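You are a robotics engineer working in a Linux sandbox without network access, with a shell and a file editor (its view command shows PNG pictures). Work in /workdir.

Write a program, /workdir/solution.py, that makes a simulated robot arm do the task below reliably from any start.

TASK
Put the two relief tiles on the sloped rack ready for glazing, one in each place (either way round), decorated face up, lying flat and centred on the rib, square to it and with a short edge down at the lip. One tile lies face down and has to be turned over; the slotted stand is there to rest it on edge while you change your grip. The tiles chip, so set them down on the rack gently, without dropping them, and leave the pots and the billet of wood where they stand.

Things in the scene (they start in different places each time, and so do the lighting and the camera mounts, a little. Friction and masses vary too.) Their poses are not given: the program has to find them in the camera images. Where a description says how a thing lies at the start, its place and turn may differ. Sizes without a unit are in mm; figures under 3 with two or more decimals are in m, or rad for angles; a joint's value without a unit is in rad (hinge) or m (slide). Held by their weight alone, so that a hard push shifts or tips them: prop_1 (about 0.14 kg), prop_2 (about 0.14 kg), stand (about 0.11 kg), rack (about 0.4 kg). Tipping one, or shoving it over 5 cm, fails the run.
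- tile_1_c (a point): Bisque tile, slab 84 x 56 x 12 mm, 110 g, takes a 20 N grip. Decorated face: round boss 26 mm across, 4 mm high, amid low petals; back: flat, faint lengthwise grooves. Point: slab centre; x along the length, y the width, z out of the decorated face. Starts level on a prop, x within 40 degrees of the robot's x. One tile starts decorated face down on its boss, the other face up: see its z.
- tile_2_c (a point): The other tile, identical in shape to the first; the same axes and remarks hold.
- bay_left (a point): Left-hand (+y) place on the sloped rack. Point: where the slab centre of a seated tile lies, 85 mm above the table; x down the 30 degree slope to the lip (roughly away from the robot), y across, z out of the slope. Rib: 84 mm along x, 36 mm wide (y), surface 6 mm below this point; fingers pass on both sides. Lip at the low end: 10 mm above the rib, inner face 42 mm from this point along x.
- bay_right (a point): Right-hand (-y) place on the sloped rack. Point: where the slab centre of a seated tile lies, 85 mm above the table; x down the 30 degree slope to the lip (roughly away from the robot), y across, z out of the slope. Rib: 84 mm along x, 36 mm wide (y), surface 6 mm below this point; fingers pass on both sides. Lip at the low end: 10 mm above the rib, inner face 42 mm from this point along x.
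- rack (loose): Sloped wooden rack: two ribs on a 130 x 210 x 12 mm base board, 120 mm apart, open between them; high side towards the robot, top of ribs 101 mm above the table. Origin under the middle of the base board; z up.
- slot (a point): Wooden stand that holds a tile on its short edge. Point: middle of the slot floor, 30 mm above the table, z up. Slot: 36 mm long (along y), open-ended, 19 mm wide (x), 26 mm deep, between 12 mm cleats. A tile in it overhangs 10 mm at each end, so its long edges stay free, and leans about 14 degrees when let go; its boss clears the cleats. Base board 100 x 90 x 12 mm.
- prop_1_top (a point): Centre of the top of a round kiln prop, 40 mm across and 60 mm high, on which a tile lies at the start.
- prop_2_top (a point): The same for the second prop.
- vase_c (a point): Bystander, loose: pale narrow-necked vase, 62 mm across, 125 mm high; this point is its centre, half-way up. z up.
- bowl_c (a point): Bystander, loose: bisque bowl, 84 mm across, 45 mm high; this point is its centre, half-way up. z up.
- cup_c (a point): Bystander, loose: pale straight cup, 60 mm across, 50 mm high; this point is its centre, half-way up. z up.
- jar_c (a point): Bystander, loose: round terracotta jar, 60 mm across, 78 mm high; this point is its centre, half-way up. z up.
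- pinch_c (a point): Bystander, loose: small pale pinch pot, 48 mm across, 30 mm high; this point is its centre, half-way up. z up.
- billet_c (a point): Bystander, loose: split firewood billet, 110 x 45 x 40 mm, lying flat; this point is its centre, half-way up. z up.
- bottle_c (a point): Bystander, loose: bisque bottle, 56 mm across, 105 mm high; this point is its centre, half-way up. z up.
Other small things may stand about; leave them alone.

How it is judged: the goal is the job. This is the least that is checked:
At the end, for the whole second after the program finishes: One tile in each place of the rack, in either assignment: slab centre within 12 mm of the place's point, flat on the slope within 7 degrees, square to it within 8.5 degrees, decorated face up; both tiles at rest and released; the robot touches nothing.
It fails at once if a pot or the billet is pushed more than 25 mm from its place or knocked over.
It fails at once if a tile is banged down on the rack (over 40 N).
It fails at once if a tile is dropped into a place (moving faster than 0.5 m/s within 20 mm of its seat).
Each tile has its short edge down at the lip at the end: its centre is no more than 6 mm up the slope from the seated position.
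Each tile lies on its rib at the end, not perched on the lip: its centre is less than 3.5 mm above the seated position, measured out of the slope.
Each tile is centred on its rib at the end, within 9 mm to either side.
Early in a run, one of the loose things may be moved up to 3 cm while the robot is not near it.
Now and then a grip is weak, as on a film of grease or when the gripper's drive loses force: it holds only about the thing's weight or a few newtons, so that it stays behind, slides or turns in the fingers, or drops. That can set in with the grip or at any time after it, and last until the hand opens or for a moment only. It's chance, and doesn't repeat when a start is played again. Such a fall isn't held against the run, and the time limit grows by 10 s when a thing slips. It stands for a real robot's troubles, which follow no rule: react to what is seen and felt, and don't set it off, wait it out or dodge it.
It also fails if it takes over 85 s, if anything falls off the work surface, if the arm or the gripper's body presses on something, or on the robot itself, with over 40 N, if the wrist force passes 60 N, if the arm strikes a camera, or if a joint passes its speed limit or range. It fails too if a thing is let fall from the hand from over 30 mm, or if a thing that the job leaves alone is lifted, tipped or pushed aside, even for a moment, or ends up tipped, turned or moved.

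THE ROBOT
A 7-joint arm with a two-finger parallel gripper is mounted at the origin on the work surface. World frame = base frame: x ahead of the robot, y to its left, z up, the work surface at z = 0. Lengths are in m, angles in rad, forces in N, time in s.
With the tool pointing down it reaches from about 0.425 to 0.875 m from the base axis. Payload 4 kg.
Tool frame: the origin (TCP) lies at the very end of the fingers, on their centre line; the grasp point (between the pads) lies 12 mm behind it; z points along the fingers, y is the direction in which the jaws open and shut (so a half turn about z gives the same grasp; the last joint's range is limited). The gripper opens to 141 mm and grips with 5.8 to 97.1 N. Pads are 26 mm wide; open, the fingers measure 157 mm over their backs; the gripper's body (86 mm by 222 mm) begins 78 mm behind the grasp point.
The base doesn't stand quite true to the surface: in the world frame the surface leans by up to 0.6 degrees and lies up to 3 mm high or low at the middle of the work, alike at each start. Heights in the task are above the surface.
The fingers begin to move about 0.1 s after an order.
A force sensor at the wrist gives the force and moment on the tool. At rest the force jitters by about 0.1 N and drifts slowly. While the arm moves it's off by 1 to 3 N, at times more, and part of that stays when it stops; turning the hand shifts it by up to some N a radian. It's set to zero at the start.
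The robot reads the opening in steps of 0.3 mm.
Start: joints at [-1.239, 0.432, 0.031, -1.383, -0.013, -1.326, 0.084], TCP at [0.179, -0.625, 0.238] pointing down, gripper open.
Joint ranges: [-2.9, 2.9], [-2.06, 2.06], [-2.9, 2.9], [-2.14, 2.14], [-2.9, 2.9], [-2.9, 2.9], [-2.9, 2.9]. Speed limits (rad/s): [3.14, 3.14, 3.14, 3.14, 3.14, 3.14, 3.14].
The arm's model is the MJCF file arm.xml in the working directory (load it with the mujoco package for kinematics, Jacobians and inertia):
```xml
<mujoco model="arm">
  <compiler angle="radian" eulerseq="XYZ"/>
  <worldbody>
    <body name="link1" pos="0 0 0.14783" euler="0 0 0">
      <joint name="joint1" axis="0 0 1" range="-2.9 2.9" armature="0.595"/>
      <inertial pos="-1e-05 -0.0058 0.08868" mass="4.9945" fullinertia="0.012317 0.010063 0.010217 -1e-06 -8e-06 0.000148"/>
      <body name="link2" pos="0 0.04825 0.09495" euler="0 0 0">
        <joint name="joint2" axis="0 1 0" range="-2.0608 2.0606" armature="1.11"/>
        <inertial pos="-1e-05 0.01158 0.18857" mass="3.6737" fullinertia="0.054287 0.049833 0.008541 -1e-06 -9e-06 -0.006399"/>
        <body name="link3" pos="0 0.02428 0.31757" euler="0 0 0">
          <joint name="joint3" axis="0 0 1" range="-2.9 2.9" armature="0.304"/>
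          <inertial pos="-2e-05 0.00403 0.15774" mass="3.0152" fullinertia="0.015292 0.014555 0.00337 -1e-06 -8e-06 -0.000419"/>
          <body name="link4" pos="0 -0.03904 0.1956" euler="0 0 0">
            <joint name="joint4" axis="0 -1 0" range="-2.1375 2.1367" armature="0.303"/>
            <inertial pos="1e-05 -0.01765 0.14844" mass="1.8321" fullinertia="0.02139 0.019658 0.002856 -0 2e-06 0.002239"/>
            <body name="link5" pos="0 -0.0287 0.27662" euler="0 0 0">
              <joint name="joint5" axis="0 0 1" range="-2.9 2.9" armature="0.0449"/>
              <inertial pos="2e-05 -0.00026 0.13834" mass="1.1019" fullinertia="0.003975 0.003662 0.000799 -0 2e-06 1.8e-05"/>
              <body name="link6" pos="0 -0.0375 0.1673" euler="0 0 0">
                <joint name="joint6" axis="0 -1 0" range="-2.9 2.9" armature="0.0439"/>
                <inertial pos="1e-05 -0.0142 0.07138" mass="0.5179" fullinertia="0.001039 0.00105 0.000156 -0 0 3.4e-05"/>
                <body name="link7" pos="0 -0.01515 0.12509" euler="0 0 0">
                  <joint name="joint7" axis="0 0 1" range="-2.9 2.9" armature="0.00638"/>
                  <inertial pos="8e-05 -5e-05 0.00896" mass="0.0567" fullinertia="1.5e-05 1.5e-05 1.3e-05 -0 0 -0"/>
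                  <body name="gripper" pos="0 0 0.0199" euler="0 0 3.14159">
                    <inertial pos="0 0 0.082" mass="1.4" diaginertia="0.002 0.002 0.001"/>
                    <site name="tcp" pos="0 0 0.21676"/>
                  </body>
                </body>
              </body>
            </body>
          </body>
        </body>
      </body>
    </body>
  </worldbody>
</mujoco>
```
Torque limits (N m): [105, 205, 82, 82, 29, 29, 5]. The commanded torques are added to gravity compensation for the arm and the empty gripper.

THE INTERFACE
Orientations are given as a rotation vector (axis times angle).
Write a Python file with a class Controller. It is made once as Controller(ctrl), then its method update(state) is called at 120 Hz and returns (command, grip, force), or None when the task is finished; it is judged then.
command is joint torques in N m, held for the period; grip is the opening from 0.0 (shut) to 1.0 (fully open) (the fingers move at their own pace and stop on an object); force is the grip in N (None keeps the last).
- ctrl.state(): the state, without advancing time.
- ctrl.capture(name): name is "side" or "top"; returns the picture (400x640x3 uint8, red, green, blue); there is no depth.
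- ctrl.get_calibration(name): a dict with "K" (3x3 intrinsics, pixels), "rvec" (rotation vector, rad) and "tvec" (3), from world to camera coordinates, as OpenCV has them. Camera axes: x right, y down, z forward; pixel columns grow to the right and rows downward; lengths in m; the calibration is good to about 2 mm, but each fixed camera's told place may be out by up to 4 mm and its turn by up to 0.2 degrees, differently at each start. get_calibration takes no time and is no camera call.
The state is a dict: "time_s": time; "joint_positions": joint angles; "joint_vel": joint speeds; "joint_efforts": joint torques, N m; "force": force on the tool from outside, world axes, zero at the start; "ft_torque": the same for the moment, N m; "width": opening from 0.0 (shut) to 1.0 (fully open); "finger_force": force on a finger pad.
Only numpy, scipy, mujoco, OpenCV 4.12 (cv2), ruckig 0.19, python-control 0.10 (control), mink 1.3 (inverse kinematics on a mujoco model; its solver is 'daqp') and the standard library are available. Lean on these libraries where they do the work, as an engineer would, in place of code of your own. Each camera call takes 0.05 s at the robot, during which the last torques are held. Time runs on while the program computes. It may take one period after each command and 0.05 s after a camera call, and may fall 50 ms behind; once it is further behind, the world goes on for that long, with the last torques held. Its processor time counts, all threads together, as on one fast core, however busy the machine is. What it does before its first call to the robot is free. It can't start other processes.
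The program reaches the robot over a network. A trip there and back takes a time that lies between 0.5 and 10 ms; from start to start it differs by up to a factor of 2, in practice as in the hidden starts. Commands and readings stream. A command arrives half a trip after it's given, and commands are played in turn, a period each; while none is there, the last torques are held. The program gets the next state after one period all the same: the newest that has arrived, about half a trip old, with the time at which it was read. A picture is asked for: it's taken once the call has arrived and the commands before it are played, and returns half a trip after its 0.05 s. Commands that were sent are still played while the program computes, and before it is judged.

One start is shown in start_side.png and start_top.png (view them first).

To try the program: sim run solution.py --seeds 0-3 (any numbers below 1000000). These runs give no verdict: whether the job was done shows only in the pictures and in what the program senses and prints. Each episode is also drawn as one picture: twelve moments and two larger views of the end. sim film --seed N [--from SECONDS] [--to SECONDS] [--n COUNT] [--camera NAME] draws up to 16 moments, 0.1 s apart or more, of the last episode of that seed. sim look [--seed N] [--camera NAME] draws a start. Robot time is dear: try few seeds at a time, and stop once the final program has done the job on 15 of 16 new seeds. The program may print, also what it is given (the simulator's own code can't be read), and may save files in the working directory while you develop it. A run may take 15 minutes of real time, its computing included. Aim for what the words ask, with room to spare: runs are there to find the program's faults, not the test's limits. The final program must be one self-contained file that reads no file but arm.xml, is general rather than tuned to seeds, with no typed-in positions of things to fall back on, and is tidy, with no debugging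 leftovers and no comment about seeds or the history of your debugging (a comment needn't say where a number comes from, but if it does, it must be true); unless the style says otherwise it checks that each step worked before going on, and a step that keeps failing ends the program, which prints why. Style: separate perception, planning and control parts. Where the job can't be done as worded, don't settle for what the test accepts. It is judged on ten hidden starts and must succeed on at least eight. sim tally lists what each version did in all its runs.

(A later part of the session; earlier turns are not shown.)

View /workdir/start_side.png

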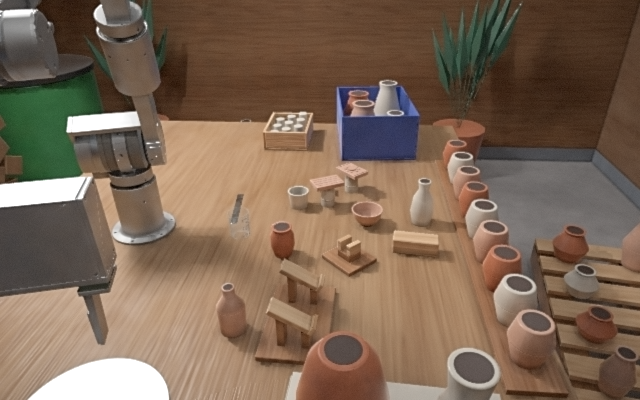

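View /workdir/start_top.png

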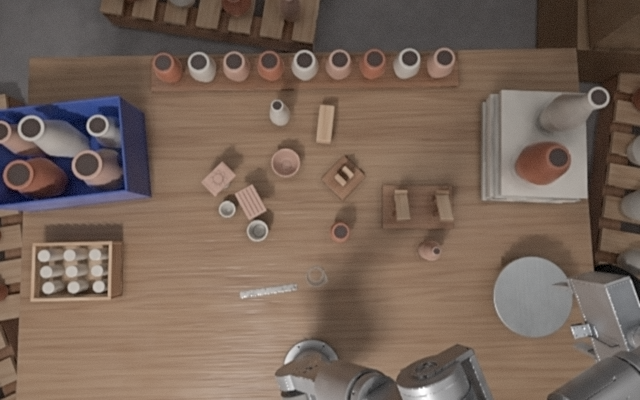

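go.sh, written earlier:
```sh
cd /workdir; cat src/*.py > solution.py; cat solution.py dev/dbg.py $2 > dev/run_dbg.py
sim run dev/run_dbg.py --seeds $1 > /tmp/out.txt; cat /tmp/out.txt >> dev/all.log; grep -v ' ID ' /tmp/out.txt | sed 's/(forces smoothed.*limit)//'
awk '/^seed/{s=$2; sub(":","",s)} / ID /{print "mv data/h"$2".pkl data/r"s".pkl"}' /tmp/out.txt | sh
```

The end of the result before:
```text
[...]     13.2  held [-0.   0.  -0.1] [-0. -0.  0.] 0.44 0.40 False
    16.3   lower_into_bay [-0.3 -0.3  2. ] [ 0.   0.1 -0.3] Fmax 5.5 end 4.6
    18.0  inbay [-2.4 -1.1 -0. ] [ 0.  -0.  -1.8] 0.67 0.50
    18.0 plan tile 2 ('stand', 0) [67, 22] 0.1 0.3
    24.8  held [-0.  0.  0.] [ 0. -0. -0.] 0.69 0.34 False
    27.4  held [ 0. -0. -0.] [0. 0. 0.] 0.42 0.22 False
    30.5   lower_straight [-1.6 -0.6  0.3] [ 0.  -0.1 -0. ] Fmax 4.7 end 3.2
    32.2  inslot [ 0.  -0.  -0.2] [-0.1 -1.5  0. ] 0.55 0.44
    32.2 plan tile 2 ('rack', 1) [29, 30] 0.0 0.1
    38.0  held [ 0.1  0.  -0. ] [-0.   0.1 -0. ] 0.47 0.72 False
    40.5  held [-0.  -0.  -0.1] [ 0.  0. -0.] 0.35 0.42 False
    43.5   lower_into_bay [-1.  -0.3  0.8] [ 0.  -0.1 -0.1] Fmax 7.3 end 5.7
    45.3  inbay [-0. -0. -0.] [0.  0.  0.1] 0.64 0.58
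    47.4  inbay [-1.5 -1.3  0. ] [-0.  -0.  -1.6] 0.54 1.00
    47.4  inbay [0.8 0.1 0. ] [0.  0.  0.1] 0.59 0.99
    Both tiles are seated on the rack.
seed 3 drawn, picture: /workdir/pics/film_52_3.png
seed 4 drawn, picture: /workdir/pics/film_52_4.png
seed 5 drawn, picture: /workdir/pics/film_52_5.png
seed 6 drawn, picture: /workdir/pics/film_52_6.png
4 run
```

```bash
cd /workdir; sed -i 's/for b in(0,1))/for b in places_on("rack"))/' dev/dbg.py; wc -l src/*; grep -h '^def \|^class ' solution.py | sort | uniq -d; sh dev/go.sh 5,11,21,25
cat > dev/res.py <<'E'
from v import *
for s in sys.argv[1:]:
    L,pics,cams=pickle.load(open(f'data/r{s}.pkl','rb'));print('seed',s)
    shots=[]
    for p in pics:
        vs=views(p,cams);T=arm.tool_pose(p['state']['joint_positions']);shots.append((vs,T))
        F=[fit(HAND,T,[v],spread=doubt(3,3,3,.01,.01,.01)) for v in vs]
        print('  %.1f'%p['state']['time_s'],T[:3,3],*[f"{(v.camera.project(f.pose[:3,3])-v.camera.project(T[:3,3])).round(1)} {f.score:.2f} {f.seen:.2f} |" for v,f in zip(vs,F)])
E
python dev/res.py 5 21
```

```text
   68 src/a_head.py
  141 src/b_shapes.py
  354 src/c_perc.py
  299 src/d_plan.py
  187 src/e_ctrl.py
  262 src/f_task.py
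 1311 total
seed 5: ran (52.5 s, 2.33 s of it while the program computed)
  peaks : {'wrist_N': 5.13, 'joint_speed': 0.64}
  printed:
    5.1  MOVED rack [-25.1  11.8  -0. ]
    5.1 s: rack moved
    5.1 plan tile 2 ('rack', 0) [15, 15] 0.0 0.0
    10.5  held [ 0. -0. -0.] [-0. -0.  0.] 0.33 0.37 False
    12.6  held [-0. -0. -0.] [0. 0. 0.] 0.37 0.44 False
    15.7   lower_into_bay [-0.6 -0.8  0.1] [-0.   0.1  0.1] Fmax 5.0 end 4.6
    17.4  inbay [-2.7 -2.7 -0. ] [ 0.  -0.  -1.9] 0.51 0.57
    17.4 plan tile 1 ('stand', 1) [45, 45] 0.0 0.1
    22.2 s: the grip on tile 1 is weak
    25.0  held [ 0. -0.  0.] [ 0. -0.  0.] 0.62 0.67 False
    28.0  held [-0.  -0.  -0.2] [-0.  0. -0.] 0.38 0.77 False
    30.5   lower_straight [-6.5  0.1  0.2] [ 0.  -0.1  0.1] Fmax 6.1 end 5.0
    32.2  inslot [-0.  -0.  -2.1] [-0.1  0.9 -0. ] 0.43 0.91
    32.2 plan tile 1 ('rack', 1) [16, 45] 0.0 0.4
    39.2  held [-0. -0.  0.] [-0. -0. -0.] 0.49 0.13 False
    42.7  held [ 4.8  0.  -0.8] [-0.  -2.6 -0. ] 0.61 0.43 True
    42.7 s: tile 1 has shifted in the fingers
    43.9  held [ 0.  0. -0.] [ 0. -0.  0.] 0.60 0.40 False
    47.0   lower_into_bay [-1.3  0.2 -0.2] [ 0.  -0.1  0. ] Fmax 6.0 end 6.0
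    48.7  inbay [-1.3 -0.1 -0. ] [0.  0.  0.9] 0.59 0.76
    51.0  inbay [-2.8 -0.3 -0. ] [0.  0.  0.5] 0.54 1.00
    51.0  inbay [-3.  -0.7 -0. ] [ 0.   0.  -1.9] 0.57 1.00
    Both tiles are seated on the rack.
    FINAL tile 1 [-2.8 -0.3 -0. ] [0.  0.  0.5] 0.59
    FINAL tile 2 [-3.  -0.7 -0. ] [ 0.   0.  -1.9] 0.51
    shifted {'rack': 27.2} minscore 0.51 table [0.  0.  0.2] [-0.3 -0.   0. ]
seed 11: ran (29.84 s, 2.03 s of it while the program computed)
  peaks : {'wrist_N': 2.64, 'joint_speed': 0.67}
  printed:
    5.0  MOVED rack [-7.9 25.3 -0. ]
    5.0 s: rack moved
    5.0 plan tile 2 ('rack', 0) [7, 23] 0.0 0.0
    10.9  held [-0.1  0.   0.1] [ 0.  0. -0.] 0.48 0.52 False
    13.2  held [0.  0.  0.1] [0. 0. 0.] 0.37 0.46 False
    16.4   lower_into_bay [ 0.4 -0.5 -1.1] [ 0.1  0.  -0.3] Fmax 3.2 end 1.1
    18.2  inbay [-1.5 -1.8 -0. ] [-0.   0.   1.2] 0.58 0.50
    18.2 plan tile 1 ('stand', 1) [45, 45] 0.0 0.1
    23.9  held [ 0.2 -0.   0. ] [ 0. -0. -0.] 0.61 0.61 False
    26.3  held [-31.7   0.  -25.4] [  0.  -39.1   0. ] 0.59 0.33 True
    26.3 s: tile 1 has shifted in the fingers
    28.2  held [-26.7   0.    8.4] [ -0.  -19.8   0. ] 0.54 0.30 True
    28.2 s: tile 1 has shifted in the fingers
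    Giving up: there is nowhere to set tile 1 down as it is now held.
    FINAL tile 1 [-112.7  200.    81.2] [ 132.6    4.1 -109.7] 0.67
    FINAL tile 2 [-1.5 -1.8 -0. ] [-0.   0.   1.2] 0.58
    shifted {'rack': 26.5} minscore 0.42 table [0.  0.  0.6] [-0.3  0.1  0. ]
seed 21: ran (59.39 s, 3.77 s of it while the program computed)
  peaks : {'wrist_N': 3.55, 'joint_speed': 0.64}
  printed:
    5.1  MOVED rack [ 16.  -25.1  -0. ]
    5.1 s: rack moved
    5.1 plan tile 2 ('rack', 1) [15, 15] 0.0 0.0
    11.2  held [ 0.  0. -0.] [-0. -0. -0.] 0.32 0.52 False
    14.0  held [-0. -0. -0.] [ 0.   0.1 -0. ] 0.63 0.32 False
    17.2   lower_into_bay [ 0.  -0.6  0.1] [ 0.1  0.  -0.2] Fmax 3.5 end 2.1
    18.9  inbay [ 0.6 -0.7  0. ] [ 0.  -0.  -0.7] 0.66 0.37
    18.9 plan tile 1 ('stand', 1) [38, 52] 0.0 0.0
    26.6  held [-0.1 -0.   0.1] [ 0.   0.1 -0. ] 0.65 0.55 False
    29.7  held [-0.   0.  -0.1] [-0. -0. -0.] 0.38 0.78 False
    33.0   lower_straight [1.3 0.2 0. ] [ 0.1 -0.   0.2] Fmax 4.6 end 4.2
    34.8  inslot [0.  0.  1.2] [-0.4 -1.4  0. ] 0.19 0.83
    34.8 s: tile 1 is not seen where it was let go
    37.7  LOST [438.3 -78.2  74. ] [-9.7 -2.5 -0. ] 0.53 1.00
    37.7 plan tile 1 ('rack', 0) [15, 45] 1.1 1.5
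    47.1  held [ 0. -0.  0.] [ 0.  -0.1 -0. ] 0.22 0.14 False
    49.5  held [-0.  0.  0.] [ 0. -0. -0.] 0.72 0.48 False
    52.7   lower_into_bay [0.2 0.  0.9] [ 0. -0. -0.] Fmax 4.3 end 2.9
    54.5  inbay [-0.5 -0.1 -0. ] [ 0.   0.  -0.5] 0.72 0.66
    57.9  inbay [-0.5 -0.1 -0. ] [ 0.  -0.  -0.6] 0.70 1.00
    57.9  inbay [-0.5 -0.6  0. ] [ 0.  -0.   0.2] 0.68 0.90
    Both tiles are seated on the rack.
    FINAL tile 1 [-0.5 -0.1 -0. ] [ 0.  -0.  -0.6] 0.72
    FINAL tile 2 [-0.5 -0.6  0. ] [ 0.  -0.   0.2] 0.66
    shifted {'rack': 29.8, 'prop 1': 1.9, 'prop 2': 1.3} minscore 0.52 table [0.  0.  3.4] [-0.4  0.3  0. ]
seed 25: ran (55.15 s, 2.55 s of it while the program computed)
  peaks : {'wrist_N': 2.49, 'joint_speed': 0.4}
  printed:
    5.1  MOVED rack [ 15.7 -12.6  -0. ]
    5.1 s: rack moved
    5.1 plan tile 1 ('rack', 0) [0, 29] 0.0 0.0
    10.0 s: the grip on tile 1 is weak
    12.7  held [-0.  0.  0.] [ 0.  0. -0.] 0.45 0.51 False
    15.1  held [-0.2  0.  -0.1] [-0.  -0.1  0. ] 0.39 0.61 False
    18.2   lower_into_bay [ 0.7 -0.5  0.6] [-0.  -0.   0.1] Fmax 2.9 end 0.4
    19.9  inbay [-0.9 -0.9 -0. ] [ 0.   0.  -0.9] 0.48 0.72
    19.9 plan tile 2 ('stand', 1) [45, 45] 0.4 0.0
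    27.5  held [-0.  -0.   0.1] [ 0. -0.  0.] 0.56 0.55 False
    31.1  held [-0.   0.   0.1] [ 0.  0. -0.] 0.51 0.61 False
    34.3   lower_straight [ 0.5 -0.1  0. ] [ 0.1 -0.   0. ] Fmax 3.0 end 2.1
    36.0  inslot [-0.  -0.   0.2] [0.  1.2 0. ] 0.34 0.64
    36.0 plan tile 2 ('rack', 1) [1, 61] 0.2 0.9
    42.4  held [-0.   0.   0.1] [ 0. -0.  0.] 0.44 0.26 False
    46.1  held [-0.1 -0.   0. ] [-0.  -0.2 -0. ] 0.61 0.58 False
    49.4   lower_into_bay [0.9 0.7 0.4] [-0.1  0.   0.1] Fmax 3.5 end 0.5
    51.1  inbay [-0.1  0.  -0. ] [ 0.   0.  -0.2] 0.65 0.74
    53.6  inbay [-0.6 -0.6 -0. ] [ 0.  0. -1.] 0.63 1.00
    53.6  inbay [-1.1  0.  -0. ] [ 0.   0.  -0.8] 0.67 1.00
    Both tiles are seated on the rack.
    FINAL tile 1 [-0.6 -0.6 -0. ] [ 0.  0. -1.] 0.48
    FINAL tile 2 [-1.1  0.  -0. ] [ 0.   0.  -0.8] 0.65
    shifted {'rack': 20.4} minscore 0.45 table [0.  0.  3.2] [-0.2  0.2  0. ]
seed 5 drawn, picture: /workdir/pics/film_56_5.png
seed 11 drawn, picture: /workdir/pics/film_56_11.png
seed 21 drawn, picture: /workdir/pics/film_56_21.png
seed 25 drawn, picture: /workdir/pics/film_56_25.png
4 run
seed 5
  0.0 [ 0.18  -0.623  0.232] [-0.4  0. ] 0.69 0.46 | [-1.  -0.2] 0.81 0.30 |
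  2.5 [ 0.559 -0.182  0.2  ] [ 0.1 -0. ] 0.63 0.23 | [ 0.1 -0.1] 0.70 0.45 |
  4.3 [0.56  0.098 0.2  ] [-0.  -0.2] 0.69 0.23 | [-0.2 -0.1] 0.78 0.72 |
  5.1 [0.56  0.098 0.2  ] [-0.  -0.3] 0.69 0.23 | [-0.1 -0.1] 0.76 0.48 |
  7.1 [0.528 0.142 0.139] [ 0.1 -0.1] 0.75 0.42 | [0.  0.3] 0.63 0.84 |
  10.5 [0.527 0.142 0.139] [0.3 0.1] 0.63 0.13 | [0.  0.2] 0.67 0.84 |
  12.6 [ 0.526 -0.241  0.161] [0.  0.1] 0.77 0.35 | [ 0.3 -0.4] 0.74 0.20 |
  17.4 [ 0.527 -0.24   0.16 ] [0.  0.1] 0.77 0.32 | [ 0.1 -0.2] 0.60 0.29 |
  19.9 [0.483 0.285 0.146] [ 0.3 -0.6] 0.75 0.45 | [ 0. -0.] 0.74 0.69 |
  25.0 [0.482 0.286 0.145] [ 0.3 -0.6] 0.74 0.45 | [-0.   0.1] 0.74 0.75 |
  28.0 [ 0.528 -0.084  0.149] [ 0.  -0.3] 0.80 0.65 | [-0.2  0. ] 0.70 0.86 |
  32.2 [ 0.527 -0.083  0.154] [ 0.  -0.3] 0.80 0.65 | [-0.1 -0. ] 0.71 0.86 |
  35.8 [ 0.542 -0.082  0.153] [-0.2 -0. ] 0.65 0.48 | [ 0.  -0.3] 0.70 0.53 |
  39.2 [ 0.54  -0.082  0.152] [-0.1 -0.1] 0.63 0.48 | [-0.  -0.2] 0.72 0.63 |
  42.7 [ 0.56  -0.357  0.165] [0.2 0.9] 0.71 0.38 | [-0.2 -0.1] 0.60 0.10 |
  43.9 [ 0.556 -0.357  0.167] [0.2 0.8] 0.67 0.19 | [-0.4 -0.1] 0.69 0.19 |
  48.7 [ 0.555 -0.357  0.166] [0.3 0.9] 0.69 0.37 | [-0.3 -0.2] 0.49 0.10 |
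  51.0 [ 0.179 -0.623  0.233] [-0.3  0. ] 0.66 0.45 | [-1.1  0.4] 0.77 0.27 |
seed 21
  0.0 [ 0.18  -0.623  0.232] [0.6 0.2] 0.71 0.51 | [-1.1 -0.3] 0.75 0.43 |
  2.5 [ 0.559 -0.182  0.2  ] [ 0.1 -0. ] 0.61 0.59 | [-0. -0.] 0.64 0.74 |
  4.3 [0.56  0.098 0.2  ] [-0.2 -0. ] 0.60 0.25 | [-0.  -0.1] 0.69 0.50 |
  5.1 [0.56  0.098 0.2  ] [-0.2  0. ] 0.60 0.25 | [ 0.1 -0.4] 0.61 0.55 |
  7.8 [0.469 0.332 0.138] [-0.5  0.2] 0.47 0.30 | [ 0.  -0.2] 0.58 0.80 |
  11.2 [0.467 0.333 0.138] [-0.7  0.2] 0.56 0.42 | [-0.1 -0.3] 0.52 0.38 |
  14.0 [ 0.444 -0.46   0.163] [0.2 0.2] 0.47 0.20 | [ 0.  -0.4] 0.75 0.24 |
  18.9 [ 0.445 -0.46   0.163] [0.2 0.2] 0.50 0.20 | [ 0.  -0.7] 0.79 0.25 |
  23.2 [0.626 0.309 0.144] [-0.5  0.3] 0.72 0.74 | [ 0. -0.] 0.63 0.63 |
  26.6 [0.624 0.311 0.143] [-0.5  0.4] 0.69 0.74 | [-0.  -0.2] 0.59 0.62 |
  29.7 [ 0.429 -0.082  0.152] [-0.5 -0.4] 0.70 0.50 | [-0.1 -0.1] 0.67 0.77 |
  34.8 [ 0.429 -0.081  0.149] [-0.4 -0.5] 0.69 0.49 | [-0.1 -0.1] 0.69 0.78 |
  37.7 [ 0.178 -0.624  0.232] [0.6 0.4] 0.73 0.17 | [-0.9 -0. ] 0.75 0.30 |
  43.6 [ 0.442 -0.081  0.148] [-0.   0.3] 0.76 0.55 | [-0.1 -0.2] 0.71 0.66 |
  47.1 [ 0.441 -0.078  0.147] [0.  0.4] 0.77 0.55 | [-0.5 -0. ] 0.58 0.24 |
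  49.5 [ 0.459 -0.341  0.166] [0.4 1. ] 0.76 0.44 | [-0.  -0.4] 0.83 0.79 |
  54.5 [ 0.461 -0.34   0.166] [0.4 1. ] 0.77 0.44 | [-0.7 -0. ] 0.81 0.77 |
  57.9 [ 0.179 -0.623  0.233] [0.6 0.1] 0.75 0.41 | [-1.  -0.1] 0.76 0.30 |
```

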